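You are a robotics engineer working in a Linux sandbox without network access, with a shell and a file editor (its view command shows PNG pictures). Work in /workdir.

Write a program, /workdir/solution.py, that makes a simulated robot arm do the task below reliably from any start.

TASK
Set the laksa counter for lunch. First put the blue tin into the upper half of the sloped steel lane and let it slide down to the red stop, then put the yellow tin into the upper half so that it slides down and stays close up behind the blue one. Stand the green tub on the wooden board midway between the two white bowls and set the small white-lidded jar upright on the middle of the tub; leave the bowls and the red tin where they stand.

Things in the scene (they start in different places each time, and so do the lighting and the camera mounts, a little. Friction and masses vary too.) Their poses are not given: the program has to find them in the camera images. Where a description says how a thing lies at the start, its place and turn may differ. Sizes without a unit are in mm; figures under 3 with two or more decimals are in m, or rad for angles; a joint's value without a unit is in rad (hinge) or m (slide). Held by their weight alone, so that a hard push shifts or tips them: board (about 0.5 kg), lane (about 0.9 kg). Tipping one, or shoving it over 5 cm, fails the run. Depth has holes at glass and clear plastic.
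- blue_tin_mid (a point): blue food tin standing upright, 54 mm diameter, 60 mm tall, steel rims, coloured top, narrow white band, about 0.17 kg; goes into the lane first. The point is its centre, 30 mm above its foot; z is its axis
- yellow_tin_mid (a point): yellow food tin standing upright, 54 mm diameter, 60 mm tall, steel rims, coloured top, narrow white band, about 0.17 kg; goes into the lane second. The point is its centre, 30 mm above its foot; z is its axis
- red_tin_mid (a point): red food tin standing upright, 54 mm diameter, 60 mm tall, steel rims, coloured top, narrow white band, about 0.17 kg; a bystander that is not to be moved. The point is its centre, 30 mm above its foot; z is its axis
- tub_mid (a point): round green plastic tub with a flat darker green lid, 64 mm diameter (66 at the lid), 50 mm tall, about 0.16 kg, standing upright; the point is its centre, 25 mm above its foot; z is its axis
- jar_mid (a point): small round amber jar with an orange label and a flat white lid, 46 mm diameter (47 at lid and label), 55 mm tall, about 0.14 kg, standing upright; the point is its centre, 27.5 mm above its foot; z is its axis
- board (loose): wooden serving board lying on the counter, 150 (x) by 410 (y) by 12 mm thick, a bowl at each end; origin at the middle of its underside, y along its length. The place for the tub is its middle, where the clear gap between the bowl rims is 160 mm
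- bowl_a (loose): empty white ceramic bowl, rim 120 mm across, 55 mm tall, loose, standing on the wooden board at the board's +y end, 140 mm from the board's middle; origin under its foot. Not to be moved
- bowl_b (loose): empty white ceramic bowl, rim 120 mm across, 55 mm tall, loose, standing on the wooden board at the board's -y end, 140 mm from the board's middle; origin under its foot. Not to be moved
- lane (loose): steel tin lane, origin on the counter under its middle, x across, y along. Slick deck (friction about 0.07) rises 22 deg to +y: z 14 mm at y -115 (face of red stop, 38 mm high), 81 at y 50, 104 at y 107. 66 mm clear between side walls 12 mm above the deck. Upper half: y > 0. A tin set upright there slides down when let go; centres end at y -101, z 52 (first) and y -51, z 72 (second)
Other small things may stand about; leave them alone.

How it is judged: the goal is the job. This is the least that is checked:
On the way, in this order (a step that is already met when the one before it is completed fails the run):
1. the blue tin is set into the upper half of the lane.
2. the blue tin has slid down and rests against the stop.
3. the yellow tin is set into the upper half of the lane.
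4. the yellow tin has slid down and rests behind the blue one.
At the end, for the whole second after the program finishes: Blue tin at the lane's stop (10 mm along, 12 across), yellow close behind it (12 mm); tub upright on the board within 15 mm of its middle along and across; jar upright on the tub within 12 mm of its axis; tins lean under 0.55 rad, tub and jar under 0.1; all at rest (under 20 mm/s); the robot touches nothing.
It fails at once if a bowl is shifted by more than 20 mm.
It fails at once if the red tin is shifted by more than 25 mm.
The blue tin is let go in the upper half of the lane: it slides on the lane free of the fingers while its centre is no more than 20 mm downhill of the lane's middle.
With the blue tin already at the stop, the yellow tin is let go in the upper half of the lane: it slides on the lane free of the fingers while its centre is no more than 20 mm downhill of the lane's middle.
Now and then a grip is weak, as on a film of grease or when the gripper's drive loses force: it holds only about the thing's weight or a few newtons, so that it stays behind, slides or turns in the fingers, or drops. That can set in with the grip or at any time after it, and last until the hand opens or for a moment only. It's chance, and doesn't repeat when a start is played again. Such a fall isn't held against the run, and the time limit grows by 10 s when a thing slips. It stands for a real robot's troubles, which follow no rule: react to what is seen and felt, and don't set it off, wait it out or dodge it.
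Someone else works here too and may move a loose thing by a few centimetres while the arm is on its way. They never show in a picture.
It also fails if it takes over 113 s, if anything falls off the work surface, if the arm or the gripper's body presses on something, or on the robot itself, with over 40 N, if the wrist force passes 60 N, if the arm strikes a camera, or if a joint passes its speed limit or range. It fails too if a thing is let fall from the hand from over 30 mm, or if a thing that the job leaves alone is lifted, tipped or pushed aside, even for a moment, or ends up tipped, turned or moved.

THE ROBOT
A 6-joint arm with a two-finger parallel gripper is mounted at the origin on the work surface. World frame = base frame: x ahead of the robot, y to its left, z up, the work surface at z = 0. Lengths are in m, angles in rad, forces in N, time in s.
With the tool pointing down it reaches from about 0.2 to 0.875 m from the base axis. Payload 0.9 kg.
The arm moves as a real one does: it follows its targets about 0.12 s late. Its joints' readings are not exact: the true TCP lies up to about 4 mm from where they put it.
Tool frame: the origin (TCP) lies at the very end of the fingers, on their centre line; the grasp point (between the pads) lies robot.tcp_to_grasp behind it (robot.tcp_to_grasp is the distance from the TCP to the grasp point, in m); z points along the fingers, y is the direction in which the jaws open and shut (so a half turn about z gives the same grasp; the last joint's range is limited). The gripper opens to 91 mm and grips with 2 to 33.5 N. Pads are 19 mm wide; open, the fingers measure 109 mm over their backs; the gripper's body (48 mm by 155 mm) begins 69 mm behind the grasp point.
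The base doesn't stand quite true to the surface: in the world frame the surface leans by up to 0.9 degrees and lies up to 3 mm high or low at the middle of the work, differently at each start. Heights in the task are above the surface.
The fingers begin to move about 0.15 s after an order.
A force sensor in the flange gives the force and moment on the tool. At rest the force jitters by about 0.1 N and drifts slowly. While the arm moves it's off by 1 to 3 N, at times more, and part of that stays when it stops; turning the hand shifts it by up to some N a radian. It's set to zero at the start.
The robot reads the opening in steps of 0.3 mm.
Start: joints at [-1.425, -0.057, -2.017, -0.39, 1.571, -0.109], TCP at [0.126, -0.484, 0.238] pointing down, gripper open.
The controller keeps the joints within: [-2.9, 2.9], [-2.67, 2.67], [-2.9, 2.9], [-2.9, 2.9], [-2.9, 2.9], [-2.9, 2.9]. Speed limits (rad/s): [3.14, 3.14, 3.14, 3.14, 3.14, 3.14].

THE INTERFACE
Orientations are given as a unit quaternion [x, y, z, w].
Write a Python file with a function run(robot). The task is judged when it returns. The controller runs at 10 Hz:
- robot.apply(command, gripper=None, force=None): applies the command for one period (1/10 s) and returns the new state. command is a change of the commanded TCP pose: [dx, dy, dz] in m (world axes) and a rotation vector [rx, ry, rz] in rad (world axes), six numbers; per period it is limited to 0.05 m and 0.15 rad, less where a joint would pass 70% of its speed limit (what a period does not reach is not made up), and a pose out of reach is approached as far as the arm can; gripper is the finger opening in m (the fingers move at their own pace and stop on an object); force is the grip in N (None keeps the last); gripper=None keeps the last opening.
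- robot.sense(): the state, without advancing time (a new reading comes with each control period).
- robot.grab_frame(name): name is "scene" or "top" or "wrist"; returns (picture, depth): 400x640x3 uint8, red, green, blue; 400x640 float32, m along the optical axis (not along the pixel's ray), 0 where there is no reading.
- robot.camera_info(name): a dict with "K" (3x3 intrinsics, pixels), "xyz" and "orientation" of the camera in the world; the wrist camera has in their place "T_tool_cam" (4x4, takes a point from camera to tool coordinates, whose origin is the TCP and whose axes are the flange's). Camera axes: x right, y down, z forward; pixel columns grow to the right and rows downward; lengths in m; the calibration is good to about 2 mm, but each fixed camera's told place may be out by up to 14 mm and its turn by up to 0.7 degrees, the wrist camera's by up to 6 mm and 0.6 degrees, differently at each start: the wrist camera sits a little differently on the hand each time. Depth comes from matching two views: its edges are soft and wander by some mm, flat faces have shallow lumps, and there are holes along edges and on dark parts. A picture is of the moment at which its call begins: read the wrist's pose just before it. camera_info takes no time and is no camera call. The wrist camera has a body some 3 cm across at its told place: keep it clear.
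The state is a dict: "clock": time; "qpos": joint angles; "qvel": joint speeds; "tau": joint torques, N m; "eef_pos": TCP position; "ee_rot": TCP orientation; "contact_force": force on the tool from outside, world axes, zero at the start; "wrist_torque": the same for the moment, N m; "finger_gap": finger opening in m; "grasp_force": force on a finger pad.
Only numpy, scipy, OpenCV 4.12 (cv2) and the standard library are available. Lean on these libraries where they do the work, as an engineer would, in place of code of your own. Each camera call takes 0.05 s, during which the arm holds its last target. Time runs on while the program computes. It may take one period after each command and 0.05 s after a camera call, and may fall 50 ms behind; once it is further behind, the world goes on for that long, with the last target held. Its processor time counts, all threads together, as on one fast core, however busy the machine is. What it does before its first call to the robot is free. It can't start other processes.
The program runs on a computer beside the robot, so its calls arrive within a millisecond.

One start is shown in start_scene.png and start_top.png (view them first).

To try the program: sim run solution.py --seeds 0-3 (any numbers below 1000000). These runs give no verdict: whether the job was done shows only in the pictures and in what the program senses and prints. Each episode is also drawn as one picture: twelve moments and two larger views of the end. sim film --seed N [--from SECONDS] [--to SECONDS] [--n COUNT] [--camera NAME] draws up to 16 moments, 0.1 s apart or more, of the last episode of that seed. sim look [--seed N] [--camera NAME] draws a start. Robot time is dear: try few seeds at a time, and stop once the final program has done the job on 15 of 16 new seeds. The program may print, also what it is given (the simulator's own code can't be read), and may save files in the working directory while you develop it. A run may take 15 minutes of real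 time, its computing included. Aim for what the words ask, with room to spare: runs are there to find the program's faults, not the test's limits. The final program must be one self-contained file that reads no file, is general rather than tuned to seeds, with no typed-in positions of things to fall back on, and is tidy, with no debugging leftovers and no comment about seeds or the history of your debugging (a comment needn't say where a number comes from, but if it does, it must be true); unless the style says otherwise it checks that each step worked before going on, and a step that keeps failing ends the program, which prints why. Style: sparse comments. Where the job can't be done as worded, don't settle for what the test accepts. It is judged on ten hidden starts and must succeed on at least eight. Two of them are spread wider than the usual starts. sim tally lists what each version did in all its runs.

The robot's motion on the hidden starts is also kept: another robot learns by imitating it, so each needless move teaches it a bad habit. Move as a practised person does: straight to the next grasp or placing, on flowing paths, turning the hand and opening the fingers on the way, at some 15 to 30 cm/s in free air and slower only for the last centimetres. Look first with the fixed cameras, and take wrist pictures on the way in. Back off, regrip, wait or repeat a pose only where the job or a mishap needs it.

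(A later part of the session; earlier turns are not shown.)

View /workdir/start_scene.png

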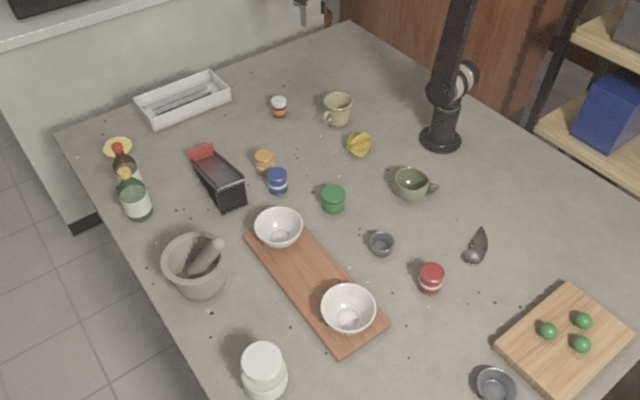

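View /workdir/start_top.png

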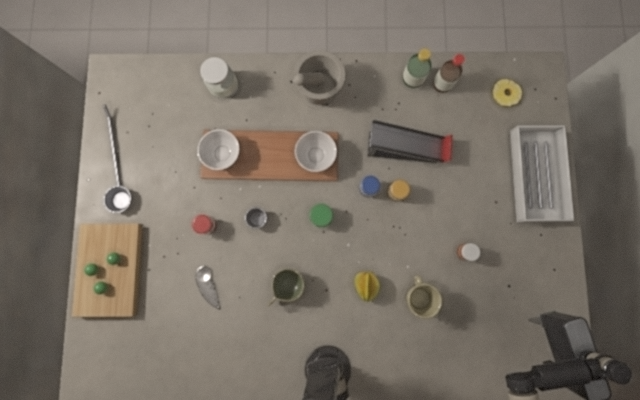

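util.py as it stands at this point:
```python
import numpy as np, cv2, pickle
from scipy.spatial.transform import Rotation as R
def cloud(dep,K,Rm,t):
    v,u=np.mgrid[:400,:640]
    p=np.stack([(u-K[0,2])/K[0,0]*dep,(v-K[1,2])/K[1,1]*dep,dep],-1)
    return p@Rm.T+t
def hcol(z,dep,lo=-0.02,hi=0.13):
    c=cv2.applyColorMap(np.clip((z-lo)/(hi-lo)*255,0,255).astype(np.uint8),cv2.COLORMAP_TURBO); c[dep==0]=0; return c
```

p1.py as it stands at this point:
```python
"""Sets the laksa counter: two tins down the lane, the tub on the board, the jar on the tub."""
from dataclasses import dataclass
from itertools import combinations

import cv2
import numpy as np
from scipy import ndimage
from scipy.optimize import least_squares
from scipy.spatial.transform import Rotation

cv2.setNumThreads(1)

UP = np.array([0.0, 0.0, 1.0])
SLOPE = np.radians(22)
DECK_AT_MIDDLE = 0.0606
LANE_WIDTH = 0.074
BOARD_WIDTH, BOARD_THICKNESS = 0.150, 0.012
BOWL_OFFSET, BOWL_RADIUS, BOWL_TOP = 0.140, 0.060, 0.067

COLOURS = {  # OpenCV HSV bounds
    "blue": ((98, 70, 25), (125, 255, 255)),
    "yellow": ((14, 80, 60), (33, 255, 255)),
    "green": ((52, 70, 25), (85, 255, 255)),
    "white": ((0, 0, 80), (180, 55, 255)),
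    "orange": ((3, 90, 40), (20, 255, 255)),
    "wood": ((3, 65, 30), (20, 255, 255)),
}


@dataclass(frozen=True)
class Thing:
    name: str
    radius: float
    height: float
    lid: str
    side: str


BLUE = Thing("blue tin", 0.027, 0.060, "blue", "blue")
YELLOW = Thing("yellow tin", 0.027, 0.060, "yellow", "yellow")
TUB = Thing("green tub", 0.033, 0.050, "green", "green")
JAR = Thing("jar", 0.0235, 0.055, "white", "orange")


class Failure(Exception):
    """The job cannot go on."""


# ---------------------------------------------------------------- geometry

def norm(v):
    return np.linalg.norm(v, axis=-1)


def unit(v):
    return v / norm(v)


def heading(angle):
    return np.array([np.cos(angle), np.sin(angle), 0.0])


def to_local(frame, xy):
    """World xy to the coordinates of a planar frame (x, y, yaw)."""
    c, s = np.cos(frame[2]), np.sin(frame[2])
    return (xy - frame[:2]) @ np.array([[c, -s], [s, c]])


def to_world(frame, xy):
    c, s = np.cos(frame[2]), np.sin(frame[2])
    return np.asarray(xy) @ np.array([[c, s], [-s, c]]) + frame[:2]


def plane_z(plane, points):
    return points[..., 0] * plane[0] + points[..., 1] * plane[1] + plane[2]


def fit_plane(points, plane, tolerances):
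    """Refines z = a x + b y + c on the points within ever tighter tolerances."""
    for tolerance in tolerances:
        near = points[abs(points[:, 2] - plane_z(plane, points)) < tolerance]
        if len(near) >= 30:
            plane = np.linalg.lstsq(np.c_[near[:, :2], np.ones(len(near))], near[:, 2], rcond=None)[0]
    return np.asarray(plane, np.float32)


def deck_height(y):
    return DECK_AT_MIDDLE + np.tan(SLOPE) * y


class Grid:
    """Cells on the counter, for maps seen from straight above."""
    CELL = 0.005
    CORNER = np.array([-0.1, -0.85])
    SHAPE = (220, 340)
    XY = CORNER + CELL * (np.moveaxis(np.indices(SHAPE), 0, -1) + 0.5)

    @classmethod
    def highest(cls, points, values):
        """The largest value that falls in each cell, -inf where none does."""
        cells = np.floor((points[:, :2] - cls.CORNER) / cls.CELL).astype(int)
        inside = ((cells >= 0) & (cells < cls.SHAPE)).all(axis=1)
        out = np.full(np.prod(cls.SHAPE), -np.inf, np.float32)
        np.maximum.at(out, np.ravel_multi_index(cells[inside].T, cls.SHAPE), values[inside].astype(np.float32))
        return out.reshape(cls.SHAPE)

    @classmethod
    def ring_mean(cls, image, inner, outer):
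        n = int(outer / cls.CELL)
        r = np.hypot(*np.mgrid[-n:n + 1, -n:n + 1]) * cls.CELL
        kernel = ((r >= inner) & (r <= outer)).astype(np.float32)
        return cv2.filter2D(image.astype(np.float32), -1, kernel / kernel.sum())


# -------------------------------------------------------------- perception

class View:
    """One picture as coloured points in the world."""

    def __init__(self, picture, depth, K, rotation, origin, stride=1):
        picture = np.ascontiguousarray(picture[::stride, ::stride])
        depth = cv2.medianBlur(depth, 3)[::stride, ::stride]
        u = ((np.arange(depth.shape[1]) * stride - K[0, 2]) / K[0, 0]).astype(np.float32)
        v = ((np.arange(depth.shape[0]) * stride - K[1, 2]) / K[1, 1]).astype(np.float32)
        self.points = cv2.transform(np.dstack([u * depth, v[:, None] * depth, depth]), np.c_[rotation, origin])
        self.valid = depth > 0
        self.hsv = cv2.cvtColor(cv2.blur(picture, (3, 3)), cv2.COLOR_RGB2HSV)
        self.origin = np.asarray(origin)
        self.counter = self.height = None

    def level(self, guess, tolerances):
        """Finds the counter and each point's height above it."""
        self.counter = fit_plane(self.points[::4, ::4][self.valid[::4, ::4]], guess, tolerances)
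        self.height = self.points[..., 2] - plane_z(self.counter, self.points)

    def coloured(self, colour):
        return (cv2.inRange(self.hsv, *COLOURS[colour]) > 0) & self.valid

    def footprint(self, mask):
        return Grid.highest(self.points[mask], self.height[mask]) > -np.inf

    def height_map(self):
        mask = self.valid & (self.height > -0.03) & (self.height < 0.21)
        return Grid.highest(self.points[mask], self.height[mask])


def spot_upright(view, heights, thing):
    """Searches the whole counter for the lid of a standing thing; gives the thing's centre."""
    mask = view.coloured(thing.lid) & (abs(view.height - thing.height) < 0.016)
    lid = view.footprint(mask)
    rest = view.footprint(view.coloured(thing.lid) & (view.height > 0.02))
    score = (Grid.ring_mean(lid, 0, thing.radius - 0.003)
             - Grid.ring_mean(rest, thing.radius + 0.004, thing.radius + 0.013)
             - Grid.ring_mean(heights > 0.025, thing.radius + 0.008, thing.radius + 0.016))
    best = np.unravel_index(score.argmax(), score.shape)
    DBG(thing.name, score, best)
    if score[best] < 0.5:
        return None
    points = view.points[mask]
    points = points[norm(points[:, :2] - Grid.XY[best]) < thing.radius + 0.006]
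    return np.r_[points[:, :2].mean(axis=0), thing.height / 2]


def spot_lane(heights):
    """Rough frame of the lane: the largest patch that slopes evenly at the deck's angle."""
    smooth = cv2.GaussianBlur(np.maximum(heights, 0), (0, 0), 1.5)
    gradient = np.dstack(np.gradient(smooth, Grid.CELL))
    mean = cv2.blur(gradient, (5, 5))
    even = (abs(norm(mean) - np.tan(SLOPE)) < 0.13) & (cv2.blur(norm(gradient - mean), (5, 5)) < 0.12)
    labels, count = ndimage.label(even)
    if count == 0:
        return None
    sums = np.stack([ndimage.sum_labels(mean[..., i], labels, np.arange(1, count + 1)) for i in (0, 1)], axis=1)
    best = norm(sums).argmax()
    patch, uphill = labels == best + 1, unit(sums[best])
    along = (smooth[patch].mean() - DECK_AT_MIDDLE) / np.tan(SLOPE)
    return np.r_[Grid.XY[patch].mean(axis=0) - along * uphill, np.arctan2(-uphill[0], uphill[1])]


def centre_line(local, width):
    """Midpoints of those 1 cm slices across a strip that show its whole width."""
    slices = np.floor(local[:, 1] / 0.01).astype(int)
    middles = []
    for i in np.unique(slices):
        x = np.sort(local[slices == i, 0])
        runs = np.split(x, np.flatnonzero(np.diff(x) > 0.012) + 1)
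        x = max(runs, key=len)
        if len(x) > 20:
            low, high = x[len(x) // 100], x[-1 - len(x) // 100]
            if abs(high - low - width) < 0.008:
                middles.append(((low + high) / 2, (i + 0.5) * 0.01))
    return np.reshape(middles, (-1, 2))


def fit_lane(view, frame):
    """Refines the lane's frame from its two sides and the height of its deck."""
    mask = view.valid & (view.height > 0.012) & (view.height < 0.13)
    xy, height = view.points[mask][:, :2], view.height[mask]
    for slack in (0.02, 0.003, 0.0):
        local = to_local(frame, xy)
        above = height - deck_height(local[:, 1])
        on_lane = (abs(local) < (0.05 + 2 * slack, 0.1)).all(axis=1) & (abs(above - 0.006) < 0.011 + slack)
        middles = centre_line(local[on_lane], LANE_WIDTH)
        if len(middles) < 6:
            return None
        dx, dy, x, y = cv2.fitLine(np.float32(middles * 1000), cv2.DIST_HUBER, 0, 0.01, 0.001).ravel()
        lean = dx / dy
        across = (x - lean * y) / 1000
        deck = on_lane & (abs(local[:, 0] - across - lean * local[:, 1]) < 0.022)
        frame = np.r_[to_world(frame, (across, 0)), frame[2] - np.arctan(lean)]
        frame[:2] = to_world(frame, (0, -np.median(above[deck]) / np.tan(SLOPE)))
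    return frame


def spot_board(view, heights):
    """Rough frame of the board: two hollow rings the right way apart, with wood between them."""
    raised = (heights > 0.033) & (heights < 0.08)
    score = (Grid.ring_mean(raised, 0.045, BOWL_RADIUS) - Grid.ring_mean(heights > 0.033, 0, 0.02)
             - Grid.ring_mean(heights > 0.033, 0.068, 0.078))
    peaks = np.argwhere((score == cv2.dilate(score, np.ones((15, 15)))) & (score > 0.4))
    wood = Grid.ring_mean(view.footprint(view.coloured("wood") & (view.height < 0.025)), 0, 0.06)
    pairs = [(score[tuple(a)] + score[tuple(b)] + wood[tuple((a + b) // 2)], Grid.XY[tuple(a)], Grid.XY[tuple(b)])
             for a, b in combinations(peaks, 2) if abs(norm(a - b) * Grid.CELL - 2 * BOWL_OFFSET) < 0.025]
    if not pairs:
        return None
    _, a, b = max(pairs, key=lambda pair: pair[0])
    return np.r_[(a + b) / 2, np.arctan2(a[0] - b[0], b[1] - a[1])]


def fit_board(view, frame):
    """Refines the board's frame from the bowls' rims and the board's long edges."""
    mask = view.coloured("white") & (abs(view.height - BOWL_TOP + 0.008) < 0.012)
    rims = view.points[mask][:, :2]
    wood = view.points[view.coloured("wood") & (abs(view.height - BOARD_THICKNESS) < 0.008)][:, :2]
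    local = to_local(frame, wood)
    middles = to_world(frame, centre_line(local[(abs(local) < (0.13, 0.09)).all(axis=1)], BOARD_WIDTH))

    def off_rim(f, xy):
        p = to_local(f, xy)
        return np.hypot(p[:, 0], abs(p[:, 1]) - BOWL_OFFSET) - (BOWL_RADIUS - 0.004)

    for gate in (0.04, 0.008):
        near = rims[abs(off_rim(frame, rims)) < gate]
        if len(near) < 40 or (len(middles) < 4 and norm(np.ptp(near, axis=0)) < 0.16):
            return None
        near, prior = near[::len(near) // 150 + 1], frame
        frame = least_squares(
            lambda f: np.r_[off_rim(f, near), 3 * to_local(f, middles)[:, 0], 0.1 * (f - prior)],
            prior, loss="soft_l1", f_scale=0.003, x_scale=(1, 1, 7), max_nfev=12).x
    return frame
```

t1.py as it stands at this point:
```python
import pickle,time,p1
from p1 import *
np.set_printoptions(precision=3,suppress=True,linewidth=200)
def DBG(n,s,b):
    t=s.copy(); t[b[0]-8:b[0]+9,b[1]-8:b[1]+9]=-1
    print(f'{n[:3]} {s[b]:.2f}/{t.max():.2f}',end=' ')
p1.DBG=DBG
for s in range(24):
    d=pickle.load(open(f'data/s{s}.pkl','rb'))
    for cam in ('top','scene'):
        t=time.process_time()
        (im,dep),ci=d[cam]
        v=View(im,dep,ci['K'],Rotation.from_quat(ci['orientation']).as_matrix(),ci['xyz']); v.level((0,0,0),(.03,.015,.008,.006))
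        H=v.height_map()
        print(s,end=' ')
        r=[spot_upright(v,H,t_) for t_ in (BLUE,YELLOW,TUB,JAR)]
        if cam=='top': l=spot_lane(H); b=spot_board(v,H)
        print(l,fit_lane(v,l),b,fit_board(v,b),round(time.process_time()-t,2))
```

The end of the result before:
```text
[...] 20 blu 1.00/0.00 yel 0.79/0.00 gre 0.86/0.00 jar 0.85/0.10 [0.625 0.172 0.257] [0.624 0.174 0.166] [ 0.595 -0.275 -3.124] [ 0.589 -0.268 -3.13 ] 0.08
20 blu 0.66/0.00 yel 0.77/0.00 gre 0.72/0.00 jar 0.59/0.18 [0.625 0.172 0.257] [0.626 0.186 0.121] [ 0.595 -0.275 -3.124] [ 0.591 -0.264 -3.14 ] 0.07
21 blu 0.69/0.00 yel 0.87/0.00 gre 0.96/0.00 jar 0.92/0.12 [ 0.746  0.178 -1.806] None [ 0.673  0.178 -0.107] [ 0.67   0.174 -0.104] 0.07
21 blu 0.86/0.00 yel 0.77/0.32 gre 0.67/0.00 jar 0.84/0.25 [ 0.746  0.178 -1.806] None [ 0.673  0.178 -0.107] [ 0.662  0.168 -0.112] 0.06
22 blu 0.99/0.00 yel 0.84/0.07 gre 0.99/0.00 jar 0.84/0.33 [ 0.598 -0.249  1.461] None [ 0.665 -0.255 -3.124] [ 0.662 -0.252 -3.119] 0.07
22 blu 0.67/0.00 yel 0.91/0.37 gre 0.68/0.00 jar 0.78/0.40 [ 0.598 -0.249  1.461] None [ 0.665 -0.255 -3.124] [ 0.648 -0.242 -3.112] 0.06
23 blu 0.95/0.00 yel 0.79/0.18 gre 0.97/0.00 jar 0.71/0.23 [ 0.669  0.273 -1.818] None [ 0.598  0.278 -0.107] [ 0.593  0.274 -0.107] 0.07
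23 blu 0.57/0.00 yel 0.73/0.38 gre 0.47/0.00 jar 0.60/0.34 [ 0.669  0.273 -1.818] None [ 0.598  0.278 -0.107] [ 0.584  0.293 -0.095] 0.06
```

```bash
cd /workdir; python3 - <<'E'
s=open('p1.py').read()
s=s.replace("""    smooth = cv2.GaussianBlur(np.maximum(heights, 0), (0, 0), 1.5)
""","""    smooth = cv2.GaussianBlur(np.maximum(cv2.medianBlur(heights, 3), 0), (0, 0), 1.5)
""")
s=s.replace("""    even = (abs(norm(mean) - np.tan(SLOPE)) < 0.13) & (cv2.blur(norm(gradient - mean), (5, 5)) < 0.12)
    labels, count = ndimage.label(even)""","""    even = (abs(norm(mean) - np.tan(SLOPE)) < 0.18) & (cv2.erode(smooth, np.ones((5, 5))) > 0.025)
    labels, count = ndimage.label(even)""").replace("cv2.blur(gradient, (5, 5))","cv2.blur(gradient, (3, 3))")
open('p1.py','w').write(s)
E
cat > t2.py <<'E'
import pickle,time,p1
from p1 import *
np.set_printoptions(precision=3,suppress=True,linewidth=200)
for s in range(24):
    d=pickle.load(open(f'data/s{s}.pkl','rb'))
    print(s,end=' ')
    for cam in ('top','scene'):
        (im,dep),ci=d[cam]
        v=View(im,dep,ci['K'],Rotation.from_quat(ci['orientation']).as_matrix(),ci['xyz']); v.level((0,0,0),(.03,.015,.008,.006))
        H=v.height_map()
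        if cam=='top':
            l=spot_lane(H)
            smooth = cv2.GaussianBlur(np.maximum(cv2.medianBlur(H, 3), 0), (0, 0), 1.5); mean=cv2.blur(np.dstack(np.gradient(smooth, Grid.CELL)),(3,3))
            lb,c=ndimage.label((abs(norm(mean) - np.tan(SLOPE)) < 0.18) & (cv2.erode(smooth, np.ones((5, 5))) > 0.025))
            print(np.sort(norm(np.stack([ndimage.sum_labels(mean[..., i], lb, np.arange(1, c + 1)) for i in (0, 1)], axis=1)))[-2:],l,end=' ')
        print(fit_lane(v,l),end=' ')
    print()
E
python3 t2.py
```

```text
0 [ 25.907 128.264] [ 0.644 -0.146  0.048] [ 0.643 -0.143  0.067] [ 0.614 -0.137 -0.022] 
1 [ 12.859 133.003] [ 0.615  0.189 -0.06 ] [ 0.615  0.193 -0.029] [ 0.63   0.179 -0.059] 
2 [ 20.542 119.762] [ 0.694 -0.196 -0.125] None [ 0.674 -0.182 -0.144] 
3 [ 12.993 121.074] [ 0.655  0.164 -0.036] None [ 0.655  0.168 -0.105] 
4 [ 10.888 125.997] [ 0.608 -0.217 -0.105] [ 0.609 -0.214 -0.097] [ 0.61  -0.218 -0.099] 
5 [ 10.369 120.275] [ 0.661  0.216 -0.003] [ 0.658  0.219 -0.13 ] [ 0.657  0.211 -0.148] 
6 [ 23.656 136.443] [ 0.597 -0.232  0.007] None [ 0.609 -0.227 -0.044] 
7 [ 14.569 102.187] [0.525 0.313 0.222] [0.521 0.315 0.112] [0.509 0.325 0.095] 
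8 [ 14.44  123.101] [ 0.549 -0.203  0.103] [ 0.547 -0.201 -0.058] [ 0.554 -0.197 -0.036] 
9 [47.659 56.914] [0.679 0.283 0.106] [0.678 0.284 0.112] [0.653 0.285 0.106] 
10 [ 22.579 128.887] [ 0.61  -0.148  0.187] [ 0.608 -0.145  0.088] None 
11 [ 21.869 119.939] [ 0.633 -0.294 -0.069] [ 0.632 -0.292 -0.102] [ 0.641 -0.306 -0.133] 
12 [ 24.12  132.544] [ 0.577  0.28  -0.061] [ 0.576  0.283 -0.13 ] [ 0.574  0.276 -0.13 ] 
13 [ 14.061 126.292] [ 0.682  0.157 -0.206] [ 0.682  0.159 -0.145] [ 0.662  0.156 -0.153] 
14 [ 10.101 127.771] [0.614 0.273 0.059] [0.612 0.277 0.107] [0.614 0.277 0.056] 
15 [ 18.917 133.604] [ 0.664 -0.228  0.014] [ 0.663 -0.226 -0.037] [ 0.649 -0.229 -0.065] 
16 [ 13.909 127.839] [0.589 0.185 0.062] [0.588 0.188 0.108] [0.593 0.204 0.078] 
17 [ 11.923 129.246] [ 0.553 -0.237  0.094] [ 0.553 -0.235  0.034] [ 0.582 -0.245  0.058] 
18 [ 20.142 118.774] [0.631 0.279 0.032] [0.63  0.281 0.046] [0.622 0.283 0.065] 
19 [ 22.096 130.848] [0.637 0.243 0.045] [0.636 0.245 0.035] [0.616 0.236 0.026] 
20 [ 21.511 133.979] [0.625 0.172 0.193] [0.624 0.174 0.165] [0.626 0.186 0.121] 
21 [ 10.859 133.43 ] [ 0.611 -0.294 -0.08 ] None [ 0.599 -0.295 -0.179] 
22 [ 21.454 117.751] [0.669 0.243 0.165] [0.668 0.247 0.117] [0.651 0.254 0.099] 
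23 [ 13.109 127.209] [ 0.538 -0.306 -0.122] [ 0.539 -0.304 -0.092] [ 0.529 -0.292 -0.095]
```

```bash
cd /workdir; cat > t3.py <<'E'
import pickle,time,p1
from p1 import *
from util import hcol
np.set_printoptions(precision=0,suppress=True,linewidth=200)
ims=[]
for s in (2,3,6,9,21,0):
    d=pickle.load(open(f'data/s{s}.pkl','rb'))
    (im,dep),ci=d['top']
    v=View(im,dep,ci['K'],Rotation.from_quat(ci['orientation']).as_matrix(),ci['xyz']); v.level((0,0,0),(.03,.015,.008,.006))
    H=v.height_map(); l=spot_lane(H)
    i,j=((l[:2]-Grid.CORNER)/Grid.CELL).astype(int)
    h=H[i-20:i+20,j-35:j+35]
    ims.append(cv2.resize(hcol(np.maximum(h,-1),np.isfinite(h)),None,fx=7,fy=7,interpolation=0))
    m=v.valid&(v.height>.012); loc=to_local(l,v.points[m][:,:2]); ab=v.height[m]-deck_height(loc[:,1])
    on=(abs(loc)<(.07,.1)).all(1)&(abs(ab-.006)<.011)
    print(s,np.array([np.ptp(loc[on&(abs(loc[:,1]-y)<.005),0])*1000 for y in np.arange(-.095,.1,.01)]))
cv2.imwrite('pics/d.png',np.vstack([np.hstack(ims[:3]),np.hstack(ims[3:])]))
E
python3 t3.py
cat > probe2.py <<'E'
import numpy as np, pickle
from scipy.spatial.transform import Rotation as R
def run(robot):
    st=robot.sense(); pos=st['eef_pos'].copy(); rot=R.from_quat(st['ee_rot']); log=[]; fr=[]
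    def down(y): return R.from_euler('z',y)*R.from_euler('x',np.pi)
    def go(p,r,T,g=None):
        nonlocal pos,rot,st
        p0,r0=pos.copy(),rot; n=int(T*10)
        for i in range(n+5):
            s=min(1,(i+1)/n); s=s*s*(3-2*s)
            q=p0+(np.array(p)-p0)*s; rr=R.from_rotvec((r*r0.inv()).as_rotvec()*s)*r0
            st=robot.apply(np.r_[q-pos,(rr*rot.inv()).as_rotvec()],g); pos,rot=q,rr
            log.append((pos,rot.as_quat(),st))
            if i in (int(n*.7),n+4): fr.append((st,robot.grab_frame('wrist')))
    fr.append((st,robot.grab_frame('wrist')))
    go([.635,-.11,.2],R.from_euler('x',.384)*down(-1.57),3,.054)
    go([.635,-.11,.15],R.from_euler('x',.384)*down(-1.57),.6)
    go([.59,.25,.17],down(-1.57),2,.091)
    go([.52,-.16,.15],down(-1.2),2)
    go([.52,-.16,.09],down(-1.2),.8)
    pickle.dump((log,fr,robot.camera_info('wrist')),open('data/p2.pkl','wb'))
E
sim run probe2.py --seeds 0; python3 - <<'E'
from util import *
np.set_printoptions(precision=1,suppress=True,linewidth=200)
log,fr,ci=pickle.load(open('data/p2.pkl','rb'))
for i,(p,q,st) in enumerate(log):
    if i%2==0 or 27<i<47: print(round(st['clock'],2),p*1e3,(p-st['eef_pos'])*1e3,np.degrees((R.from_quat(q)*R.from_quat(st['ee_rot']).inv()).as_rotvec()),st['contact_force'],round(st['finger_gap']*1e3,1))
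ims=[]
for k in (2,4,6,8):
    st,(im,dep)=fr[k]; Rt=R.from_quat(st['ee_rot']).as_matrix(); T=ci['T_tool_cam']
    P=cloud(dep,ci['K'],Rt@T[:3,:3],Rt@T[:3,3]+st['eef_pos'])
    ims.append(np.hstack([im[...,::-1],hcol(P[...,2],dep)]))
cv2.imwrite('pics/e.png',np.vstack(ims))
E
```

View /workdir/pics/d.png

View /workdir/pics/e.png

```text
2 [86. 83. 83. 80. 73. 72. 73. 75. 74. 76. 73. 77. 71. 69. 67. 72. 76. 71. 75. 84.]
3 [82. 82. 81. 80. 84. 84. 82. 80. 76. 77. 81. 82. 82. 73. 74. 72. 72. 77. 81. 85.]
6 [81. 88. 85. 84. 82. 84. 81. 80. 78. 77. 82. 81. 80. 78. 77. 78. 76. 73. 74. 77.]
9 [77. 77. 82. 80. 80. 71. 74. 78. 73. 72. 67. 68. 70. 75. 82. 84. 85. 81. 83. 82.]
21 [84. 87. 88. 86. 87. 85. 81. 81. 76. 78. 82. 82. 82. 79. 77. 74. 74. 75. 73. 71.]
0 [76. 72. 78. 77. 74. 77. 79. 82. 77. 78. 79. 75. 73. 74. 70. 64. 73. 73. 73. 76.]
seed 0: ran (12.75 s)
  peaks (forces smoothed over 0.04 s; joint_speed as a share of its limit): {'wrist_N': 1.54, 'joint_speed': 0.27}
seed 0 drawn, picture: /workdir/pics/film_27_0.png
1 run
0.15 [ 128.6 -480.9  235.5] [ 1.7  1.2 -0.1] [ 0.1 -0.  -0. ] [-0.1  0.1  0.1] 91.1
0.35 [ 141.2 -471.7  234.6] [10.5  8.  -2.6] [ 0.7 -0.2  0. ] [-0.9  0.4  0.6] 74.9
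0.55 [ 164.6 -454.6  233. ] [15.5 12.3 -3.7] [ 1.  -0.1 -0.2] [-0.8  0.  -1. ] 54.8
0.75 [ 197.  -430.8  230.7] [20.3 16.1 -4.2] [ 1.3 -0.  -0.4] [-1.6 -0.6  0.7] 54.1
0.95 [ 236.7 -401.8  227.9] [24.3 19.3 -4.5] [ 1.4 -0.  -0.6] [-0.9 -1.1 -0.2] 54.1
1.15 [ 281.8 -368.7  224.8] [27.7 20.9 -4.3] [ 1.6 -0.  -0.7] [ 0.5 -0.3  0.3] 54.1
1.35 [ 330.5 -333.1  221.4] [30.  22.1 -4.3] [ 1.6 -0.  -0.7] [-0.5  0.2 -0.8] 54.1
1.55 [ 381.  -296.1  217.8] [31.  22.8 -4.5] [ 1.7 -0.  -0.8] [0.1 0.6 0.8] 54.1
1.75 [ 431.5 -259.1  214.3] [30.5 22.  -4.6] [ 1.7 -0.  -1. ] [0.2 0.9 0.1] 54.1
1.95 [ 480.2 -223.4  210.9] [29.7 21.1 -4.6] [ 1.7 -0.1 -0.9] [2.2 0.3 0.5] 54.1
2.15 [ 525.3 -190.4  207.7] [28.  19.2 -4.3] [ 1.5 -0.2 -0.9] [0.  0.7 1.1] 54.1
2.4 [ 564.9 -161.3  204.9] [21.1 13.8 -3.7] [ 1.2 -0.2 -0.7] [ 0.6 -0.2  0.9] 54.1
2.6 [ 597.4 -137.6  202.6] [20.6 14.7 -3.9] [ 1.2 -0.2 -0.5] [ 0.8 -1.4  1.3] 54.1
2.8 [ 620.8 -120.4  201. ] [14.8 10.1 -3.6] [ 1.  -0.2 -0.5] [ 2.  -0.9  1.2] 54.1
3.0 [ 633.3 -111.2  200.1] [ 8.   6.2 -3.2] [ 0.7 -0.2 -0.2] [ 1.2 -1.4  1.9] 54.1
3.1 [ 635. -110.  200.] [ 4.3  3.8 -3. ] [ 0.6 -0.2 -0.1] [ 2.2 -0.   2.1] 54.1
3.2 [ 635. -110.  200.] [ 1.9  2.2 -2.8] [ 0.5 -0.2 -0. ] [ 1.2 -1.2  2.1] 54.1
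3.3 [ 635. -110.  200.] [ 1.2  2.  -2.8] [ 0.4 -0.2  0. ] [ 1.3 -0.9  2.3] 54.1
3.4 [ 635. -110.  200.] [ 1.   2.  -2.9] [ 0.4 -0.2  0. ] [ 1.1 -1.   2.5] 54.1
3.5 [ 635. -110.  200.] [ 1.   2.  -2.9] [ 0.4 -0.2  0. ] [ 1.  -0.7  2.5] 54.1
3.6 [ 635. -110.  200.] [ 1.   1.9 -2.9] [ 0.4 -0.2  0. ] [ 0.7 -0.8  2.3] 54.1
3.75 [ 635.  -110.   196.3] [ 0.6  1.9 -6.4] [ 0.4 -0.1  0. ] [ 0.9 -0.6  1.7] 54.1
3.85 [ 635. -110.  187.] [ -0.4   2.2 -13.5] [0.5 0.  0. ] [ 1.2 -1.2  3.5] 54.1
3.95 [ 635. -110.  175.] [ -0.1   2.1 -16.9] [ 0.5 -0.   0. ] [ 1.1 -0.3  2.5] 54.1
4.05 [ 635. -110.  163.] [  0.4   1.9 -17. ] [ 0.4 -0.1  0. ] [ 1.5 -0.2  2.2] 54.1
4.15 [ 635.  -110.   153.7] [  0.8   1.7 -14.3] [ 0.4 -0.2  0. ] [ 1.5 -0.1  2.2] 54.1
4.3 [ 635. -110.  150.] [ 1.1  1.6 -6.8] [ 0.4 -0.3  0. ] [ 2.  -0.7  1.8] 54.1
4.4 [ 635. -110.  150.] [ 0.9  1.7 -4. ] [ 0.4 -0.2  0. ] [ 0.6 -0.6  1.6] 54.1
4.5 [ 635. -110.  150.] [ 0.8  1.7 -3.2] [ 0.4 -0.2  0. ] [ 1.6 -0.7  2.2] 54.1
4.6 [ 635. -110.  150.] [ 0.8  1.7 -3.2] [ 0.4 -0.2  0. ] [ 1.5 -0.6  2.3] 54.1
4.7 [ 635. -110.  150.] [ 0.8  1.7 -3.1] [ 0.4 -0.2  0. ] [ 1.2 -0.5  2.4] 54.1
4.8 [ 635. -110.  150.] [ 0.8  1.7 -3. ] [ 0.4 -0.2  0. ] [ 1.4 -0.6  2.1] 54.1
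4.95 [ 634.7 -107.4  150.1] [ 0.6  4.1 -2.6] [ 0.3 -0.2  0. ] [ 1.5 -0.6  2.1] 54.1
5.15 [632.3 -88.1 151.2] [-0.1 15.3 -0.6] [-0.4 -0.3  0.2] [-0.2 -1.9  1.5] 70.3
5.35 [628.  -53.8 153.1] [-1.7 22.6 -1.2] [-0.8 -0.3  0.1] [ 1.7 -1.   3.2] 90.1
5.55 [622.3  -8.6 155.6] [-2.6 28.2 -1.1] [-1.2 -0.3  0. ] [1.5 0.2 3.2] 91.1
5.75 [615.9  43.1 158.5] [-3.1 31.6 -0.9] [-1.4 -0.3 -0. ] [ 1.8 -1.2  1.8] 91.1
5.95 [609.1  96.9 161.5] [-3.2 32.1 -0.9] [-1.5 -0.3 -0.1] [ 3.  -0.7  1.6] 91.1
6.15 [602.7 148.6 164.4] [-1.6 29.5  0.1] [-1.4 -0.4 -0.2] [1.5 0.3 1. ] 91.1
6.35 [597.  193.7 166.9] [-0.9 25.5 -1.7] [-1.2 -0.2 -0.2] [ 1.1 -0.8  1.2] 91.1
6.6 [592.7 228.1 168.8] [-0.8 21.  -2.1] [-0.7 -0.1  0. ] [ 1.4 -2.  -0.1] 91.1
6.8 [590.3 247.4 169.9] [ 0.9 10.  -2.5] [-0.5 -0.2 -0.2] [ 0.6 -0.3 -0.6] 91.1
7.0 [590. 250. 170.] [ 1.3  2.1 -2.8] [ 0.2 -0.2 -0. ] [ 0.9 -0.1 -0.6] 91.1
7.2 [590. 250. 170.] [ 1.   1.8 -2.8] [ 0.4 -0.2  0.1] [ 1.1 -0.2 -0.6] 91.1
7.4 [590. 250. 170.] [ 0.9  1.8 -2.8] [ 0.4 -0.2  0.1] [ 1.3 -0.7 -0.5] 91.1
7.65 [588.  238.5 169.4] [-0.8 -7.1 -2.9] [ 0.4 -0.2  0.4] [ 1.6 -0.1 -0.5] 91.1
7.85 [582.7 207.4 167.9] [ -2.5 -17.8  -3.4] [ 0.4 -0.2  1. ] [2.4 0.5 0.1] 91.1
8.05 [574.9 161.4 165.7] [ -4.2 -25.8  -4. ] [ 0.4 -0.2  1.5] [ 1.2  1.2 -1.1] 91.1
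8.25 [565.4 105.7 163. ] [ -5.4 -31.2  -4.4] [ 0.4 -0.2  1.8] [ 0.9 -0.5 -0.1] 91.1
8.45 [555.  45. 160.] [ -6.  -33.7  -4.6] [ 0.4 -0.1  2. ] [-0.4  0.7  0.3] 91.1
8.65 [544.6 -15.7 157. ] [ -6.  -33.4  -4.6] [ 0.4 -0.1  1.9] [ 0.  -1.8 -1.2] 91.1
8.85 [535.1 -71.4 154.3] [ -5.3 -30.1  -4.5] [ 0.5 -0.1  1.7] [-1.3  1.  -1.2] 91.1
9.1 [ 527.3 -117.4  152.1] [ -2.8 -17.9  -4.3] [ 0.6 -0.1  1.4] [-1.2  0.4 -1. ] 91.1
9.3 [ 522.  -148.5  150.6] [ -1.5 -14.8  -4.3] [0.5 0.  1. ] [-0.9  0.2 -0.9] 91.1
9.5 [ 520. -160.  150.] [ 1.7 -1.8 -3.2] [ 0.7 -0.2  0.5] [-0.9  0.4 -1. ] 91.1
9.7 [ 520. -160.  150.] [ 1.5  2.1 -2.9] [ 0.5 -0.1  0.1] [-1.4 -0.3 -0.2] 91.1
9.9 [ 520. -160.  150.] [ 0.4 -0.2 -2.8] [ 0.3  0.1 -0.1] [-1.3  0.9  0.3] 91.1
10.15 [ 520.  -160.   147.4] [ 0.3  0.7 -5.3] [ 0.4  0.  -0. ] [-1.   0.4  0.3] 91.1
10.35 [ 520. -160.  131.] [ -0.5   1.7 -14.1] [0.5 0.2 0. ] [-1.4 -0.6  0.1] 91.1
10.55 [ 520. -160.  109.] [  0.5   1.8 -15.6] [0.4 0.  0.1] [-1.   0.3  0.7] 91.1
10.8 [ 520.  -160.    92.6] [ 1.   1.7 -9.7] [ 0.4 -0.   0.1] [-1.6 -0.2  0.3] 91.1
11.0 [ 520. -160.   90.] [ 1.   1.7 -3.8] [ 0.4 -0.   0.1] [-0.6  0.5 -1.3] 91.1
11.2 [ 520. -160.   90.] [ 0.8  1.8 -3.1] [0.5 0.  0.1] [-1.2  0.2 -0.8] 91.1
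11.4 [ 520. -160.   90.] [ 0.8  1.8 -3. ] [0.5 0.  0.1] [-1.6  0.  -0.5] 91.1
```

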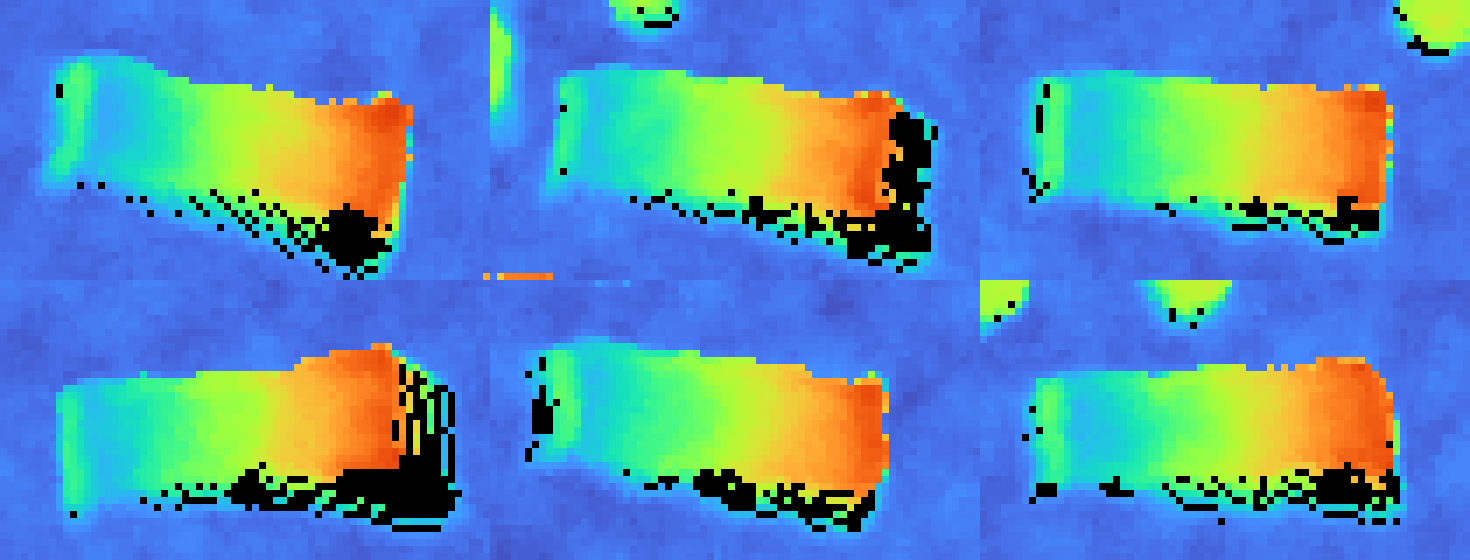

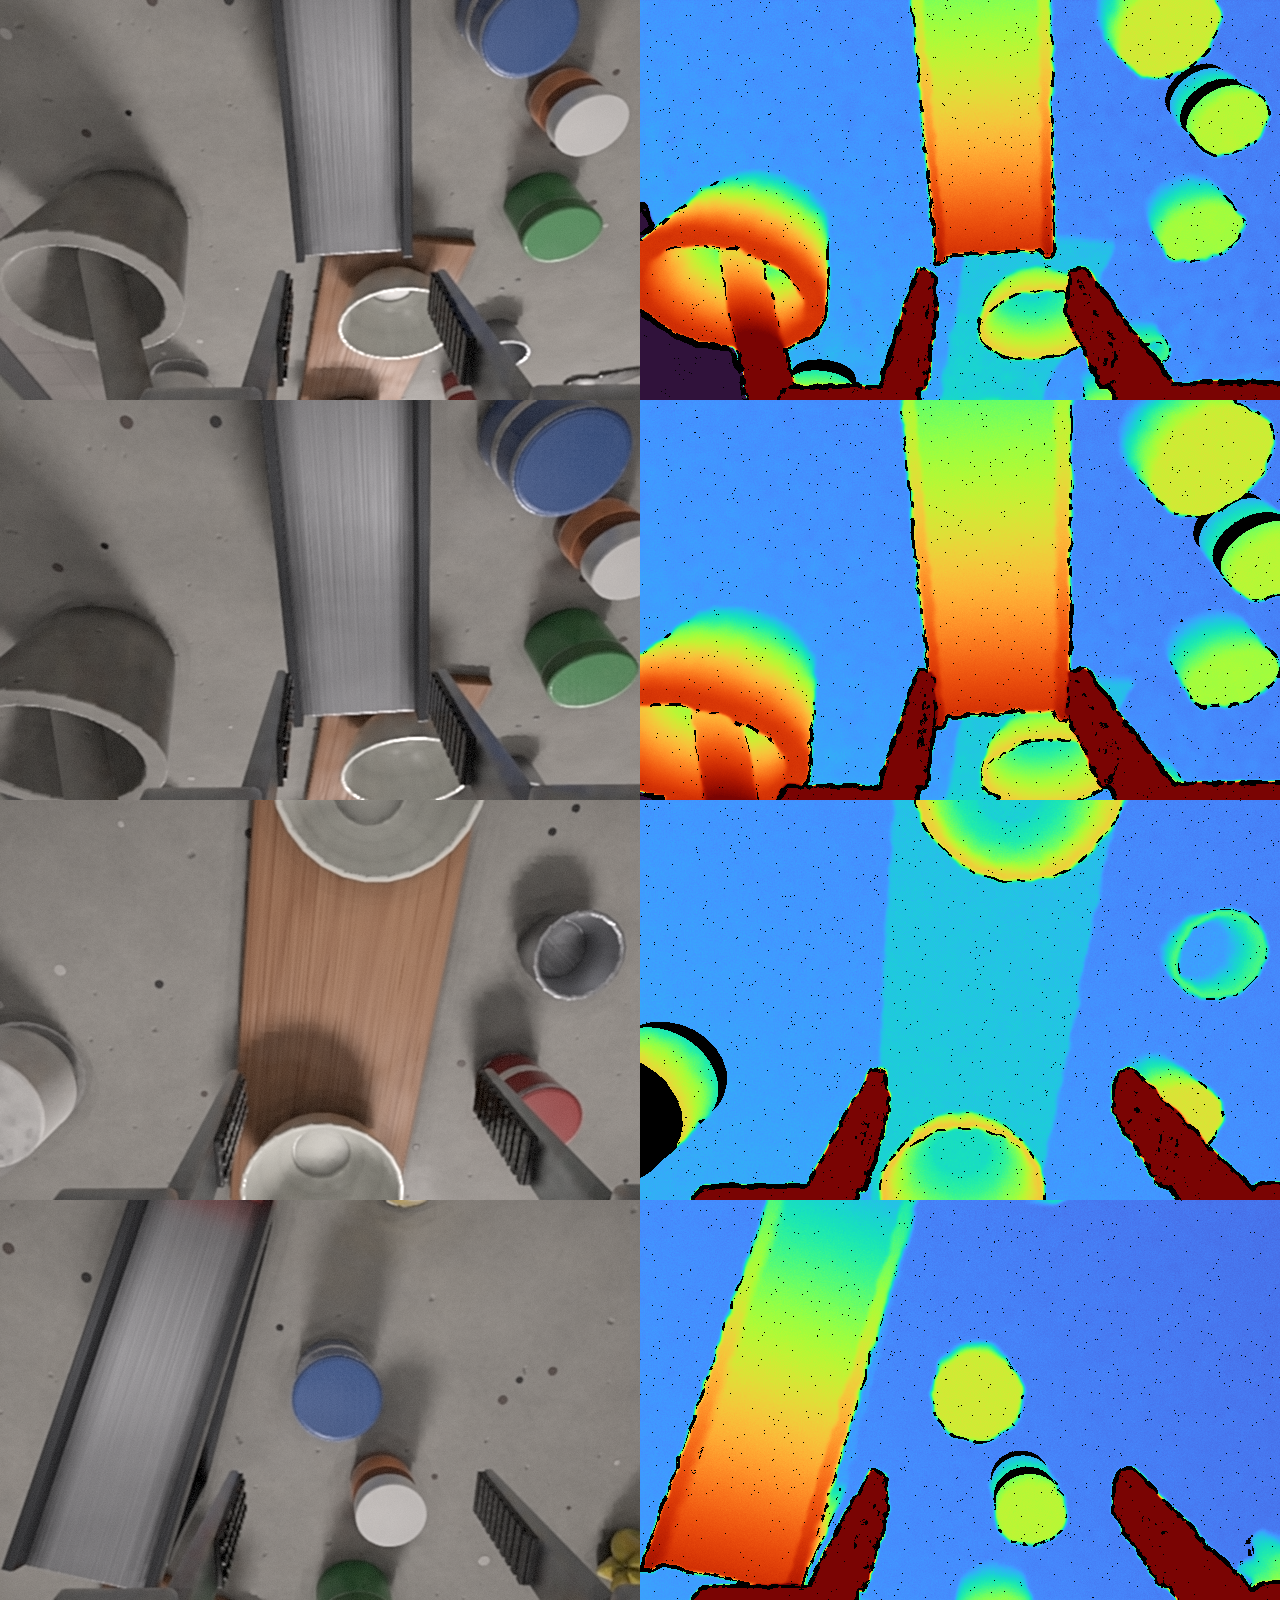

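```bash
cd /workdir; cat > t4.py <<'E'
import pickle,time,p1
from p1 import *
p1.LANE_WIDTH=.077
np.set_printoptions(precision=4,suppress=True,linewidth=200)
log,fr,ci=pickle.load(open('data/p2.pkl','rb'))
c=np.zeros((700,1200,3),np.uint8)
for k in range(1,11):
    st,(im,dep)=fr[k]; Rt=Rotation.from_quat(st['ee_rot']).as_matrix(); T=ci['T_tool_cam']
    t=time.process_time()
    v=View(im,dep,ci['K'],Rt@T[:3,:3],Rt@T[:3,3]+st['eef_pos'],2); v.level((0,0,0),(.02,.008,.004,.003))
    l=fit_lane(v,np.array([.643,-.143,.06])); b=fit_board(v,np.array([.598,.249,-.12]))
    print(k,v.counter,l,b,round(time.process_time()-t,3))
    if k in (2,4,8):
        loc=to_local(l,v.points[v.valid][:,:2]); ab=v.height[v.valid]-deck_height(loc[:,1]); m=(abs(loc)<(.058,.09)).all(1)&(abs(ab)<.016)
        c[(100+150*(2,4,8).index(k)-ab[m]*5000).astype(int),(300+loc[m,0]*5000).astype(int)]=255
    if k==6:
        loc=to_local(b,v.points[v.valid][:,:2]); r=np.hypot(loc[:,0],abs(loc[:,1])-.14); m=(r<.07)&(v.height[v.valid]<.08)
        c[(600-v.height[v.valid][m]*7000).astype(int),(650+r[m]*7000).astype(int)]=np.where((loc[m,1]>0)[:,None],(255,255,0),(0,255,255))
c[:,[300-165,300+165,650+420]]=(0,255,0); c[600-469,650:]=(0,255,0)
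cv2.imwrite('pics/d.png',c)
E
python3 t4.py
```

View /workdir/pics/d.png

```text
1 [0.0135 0.0111 0.0006] [ 0.6332 -0.1374  0.0805] None 0.011
2 [ 0.0135  0.0114 -0.0007] [ 0.6329 -0.1378  0.0835] None 0.009
3 [ 0.0136  0.0115 -0.0007] [ 0.6323 -0.1379  0.0781] [ 0.5865  0.2501 -0.1215] 0.01
4 [ 0.0134  0.0112 -0.0006] [ 0.6323 -0.1379  0.0803] [ 0.5866  0.2497 -0.1215] 0.01
5 [ 0.0127  0.0132 -0.0018] None [ 0.5879  0.2538 -0.1173] 0.008
6 [ 0.0121  0.0131 -0.0019] None [ 0.5869  0.2524 -0.1077] 0.007
7 [0.012  0.0146 0.0001] [ 0.6324 -0.1373  0.0787] None 0.006
8 [0.0117 0.0147 0.0011] [ 0.6317 -0.1372  0.0824] None 0.007
9 [0.0117 0.0151 0.0012] [ 0.6305 -0.1375  0.0987] None 0.007
10 [0.012  0.0151 0.0011] [ 0.6289 -0.1376  0.1137] None 0.008
```

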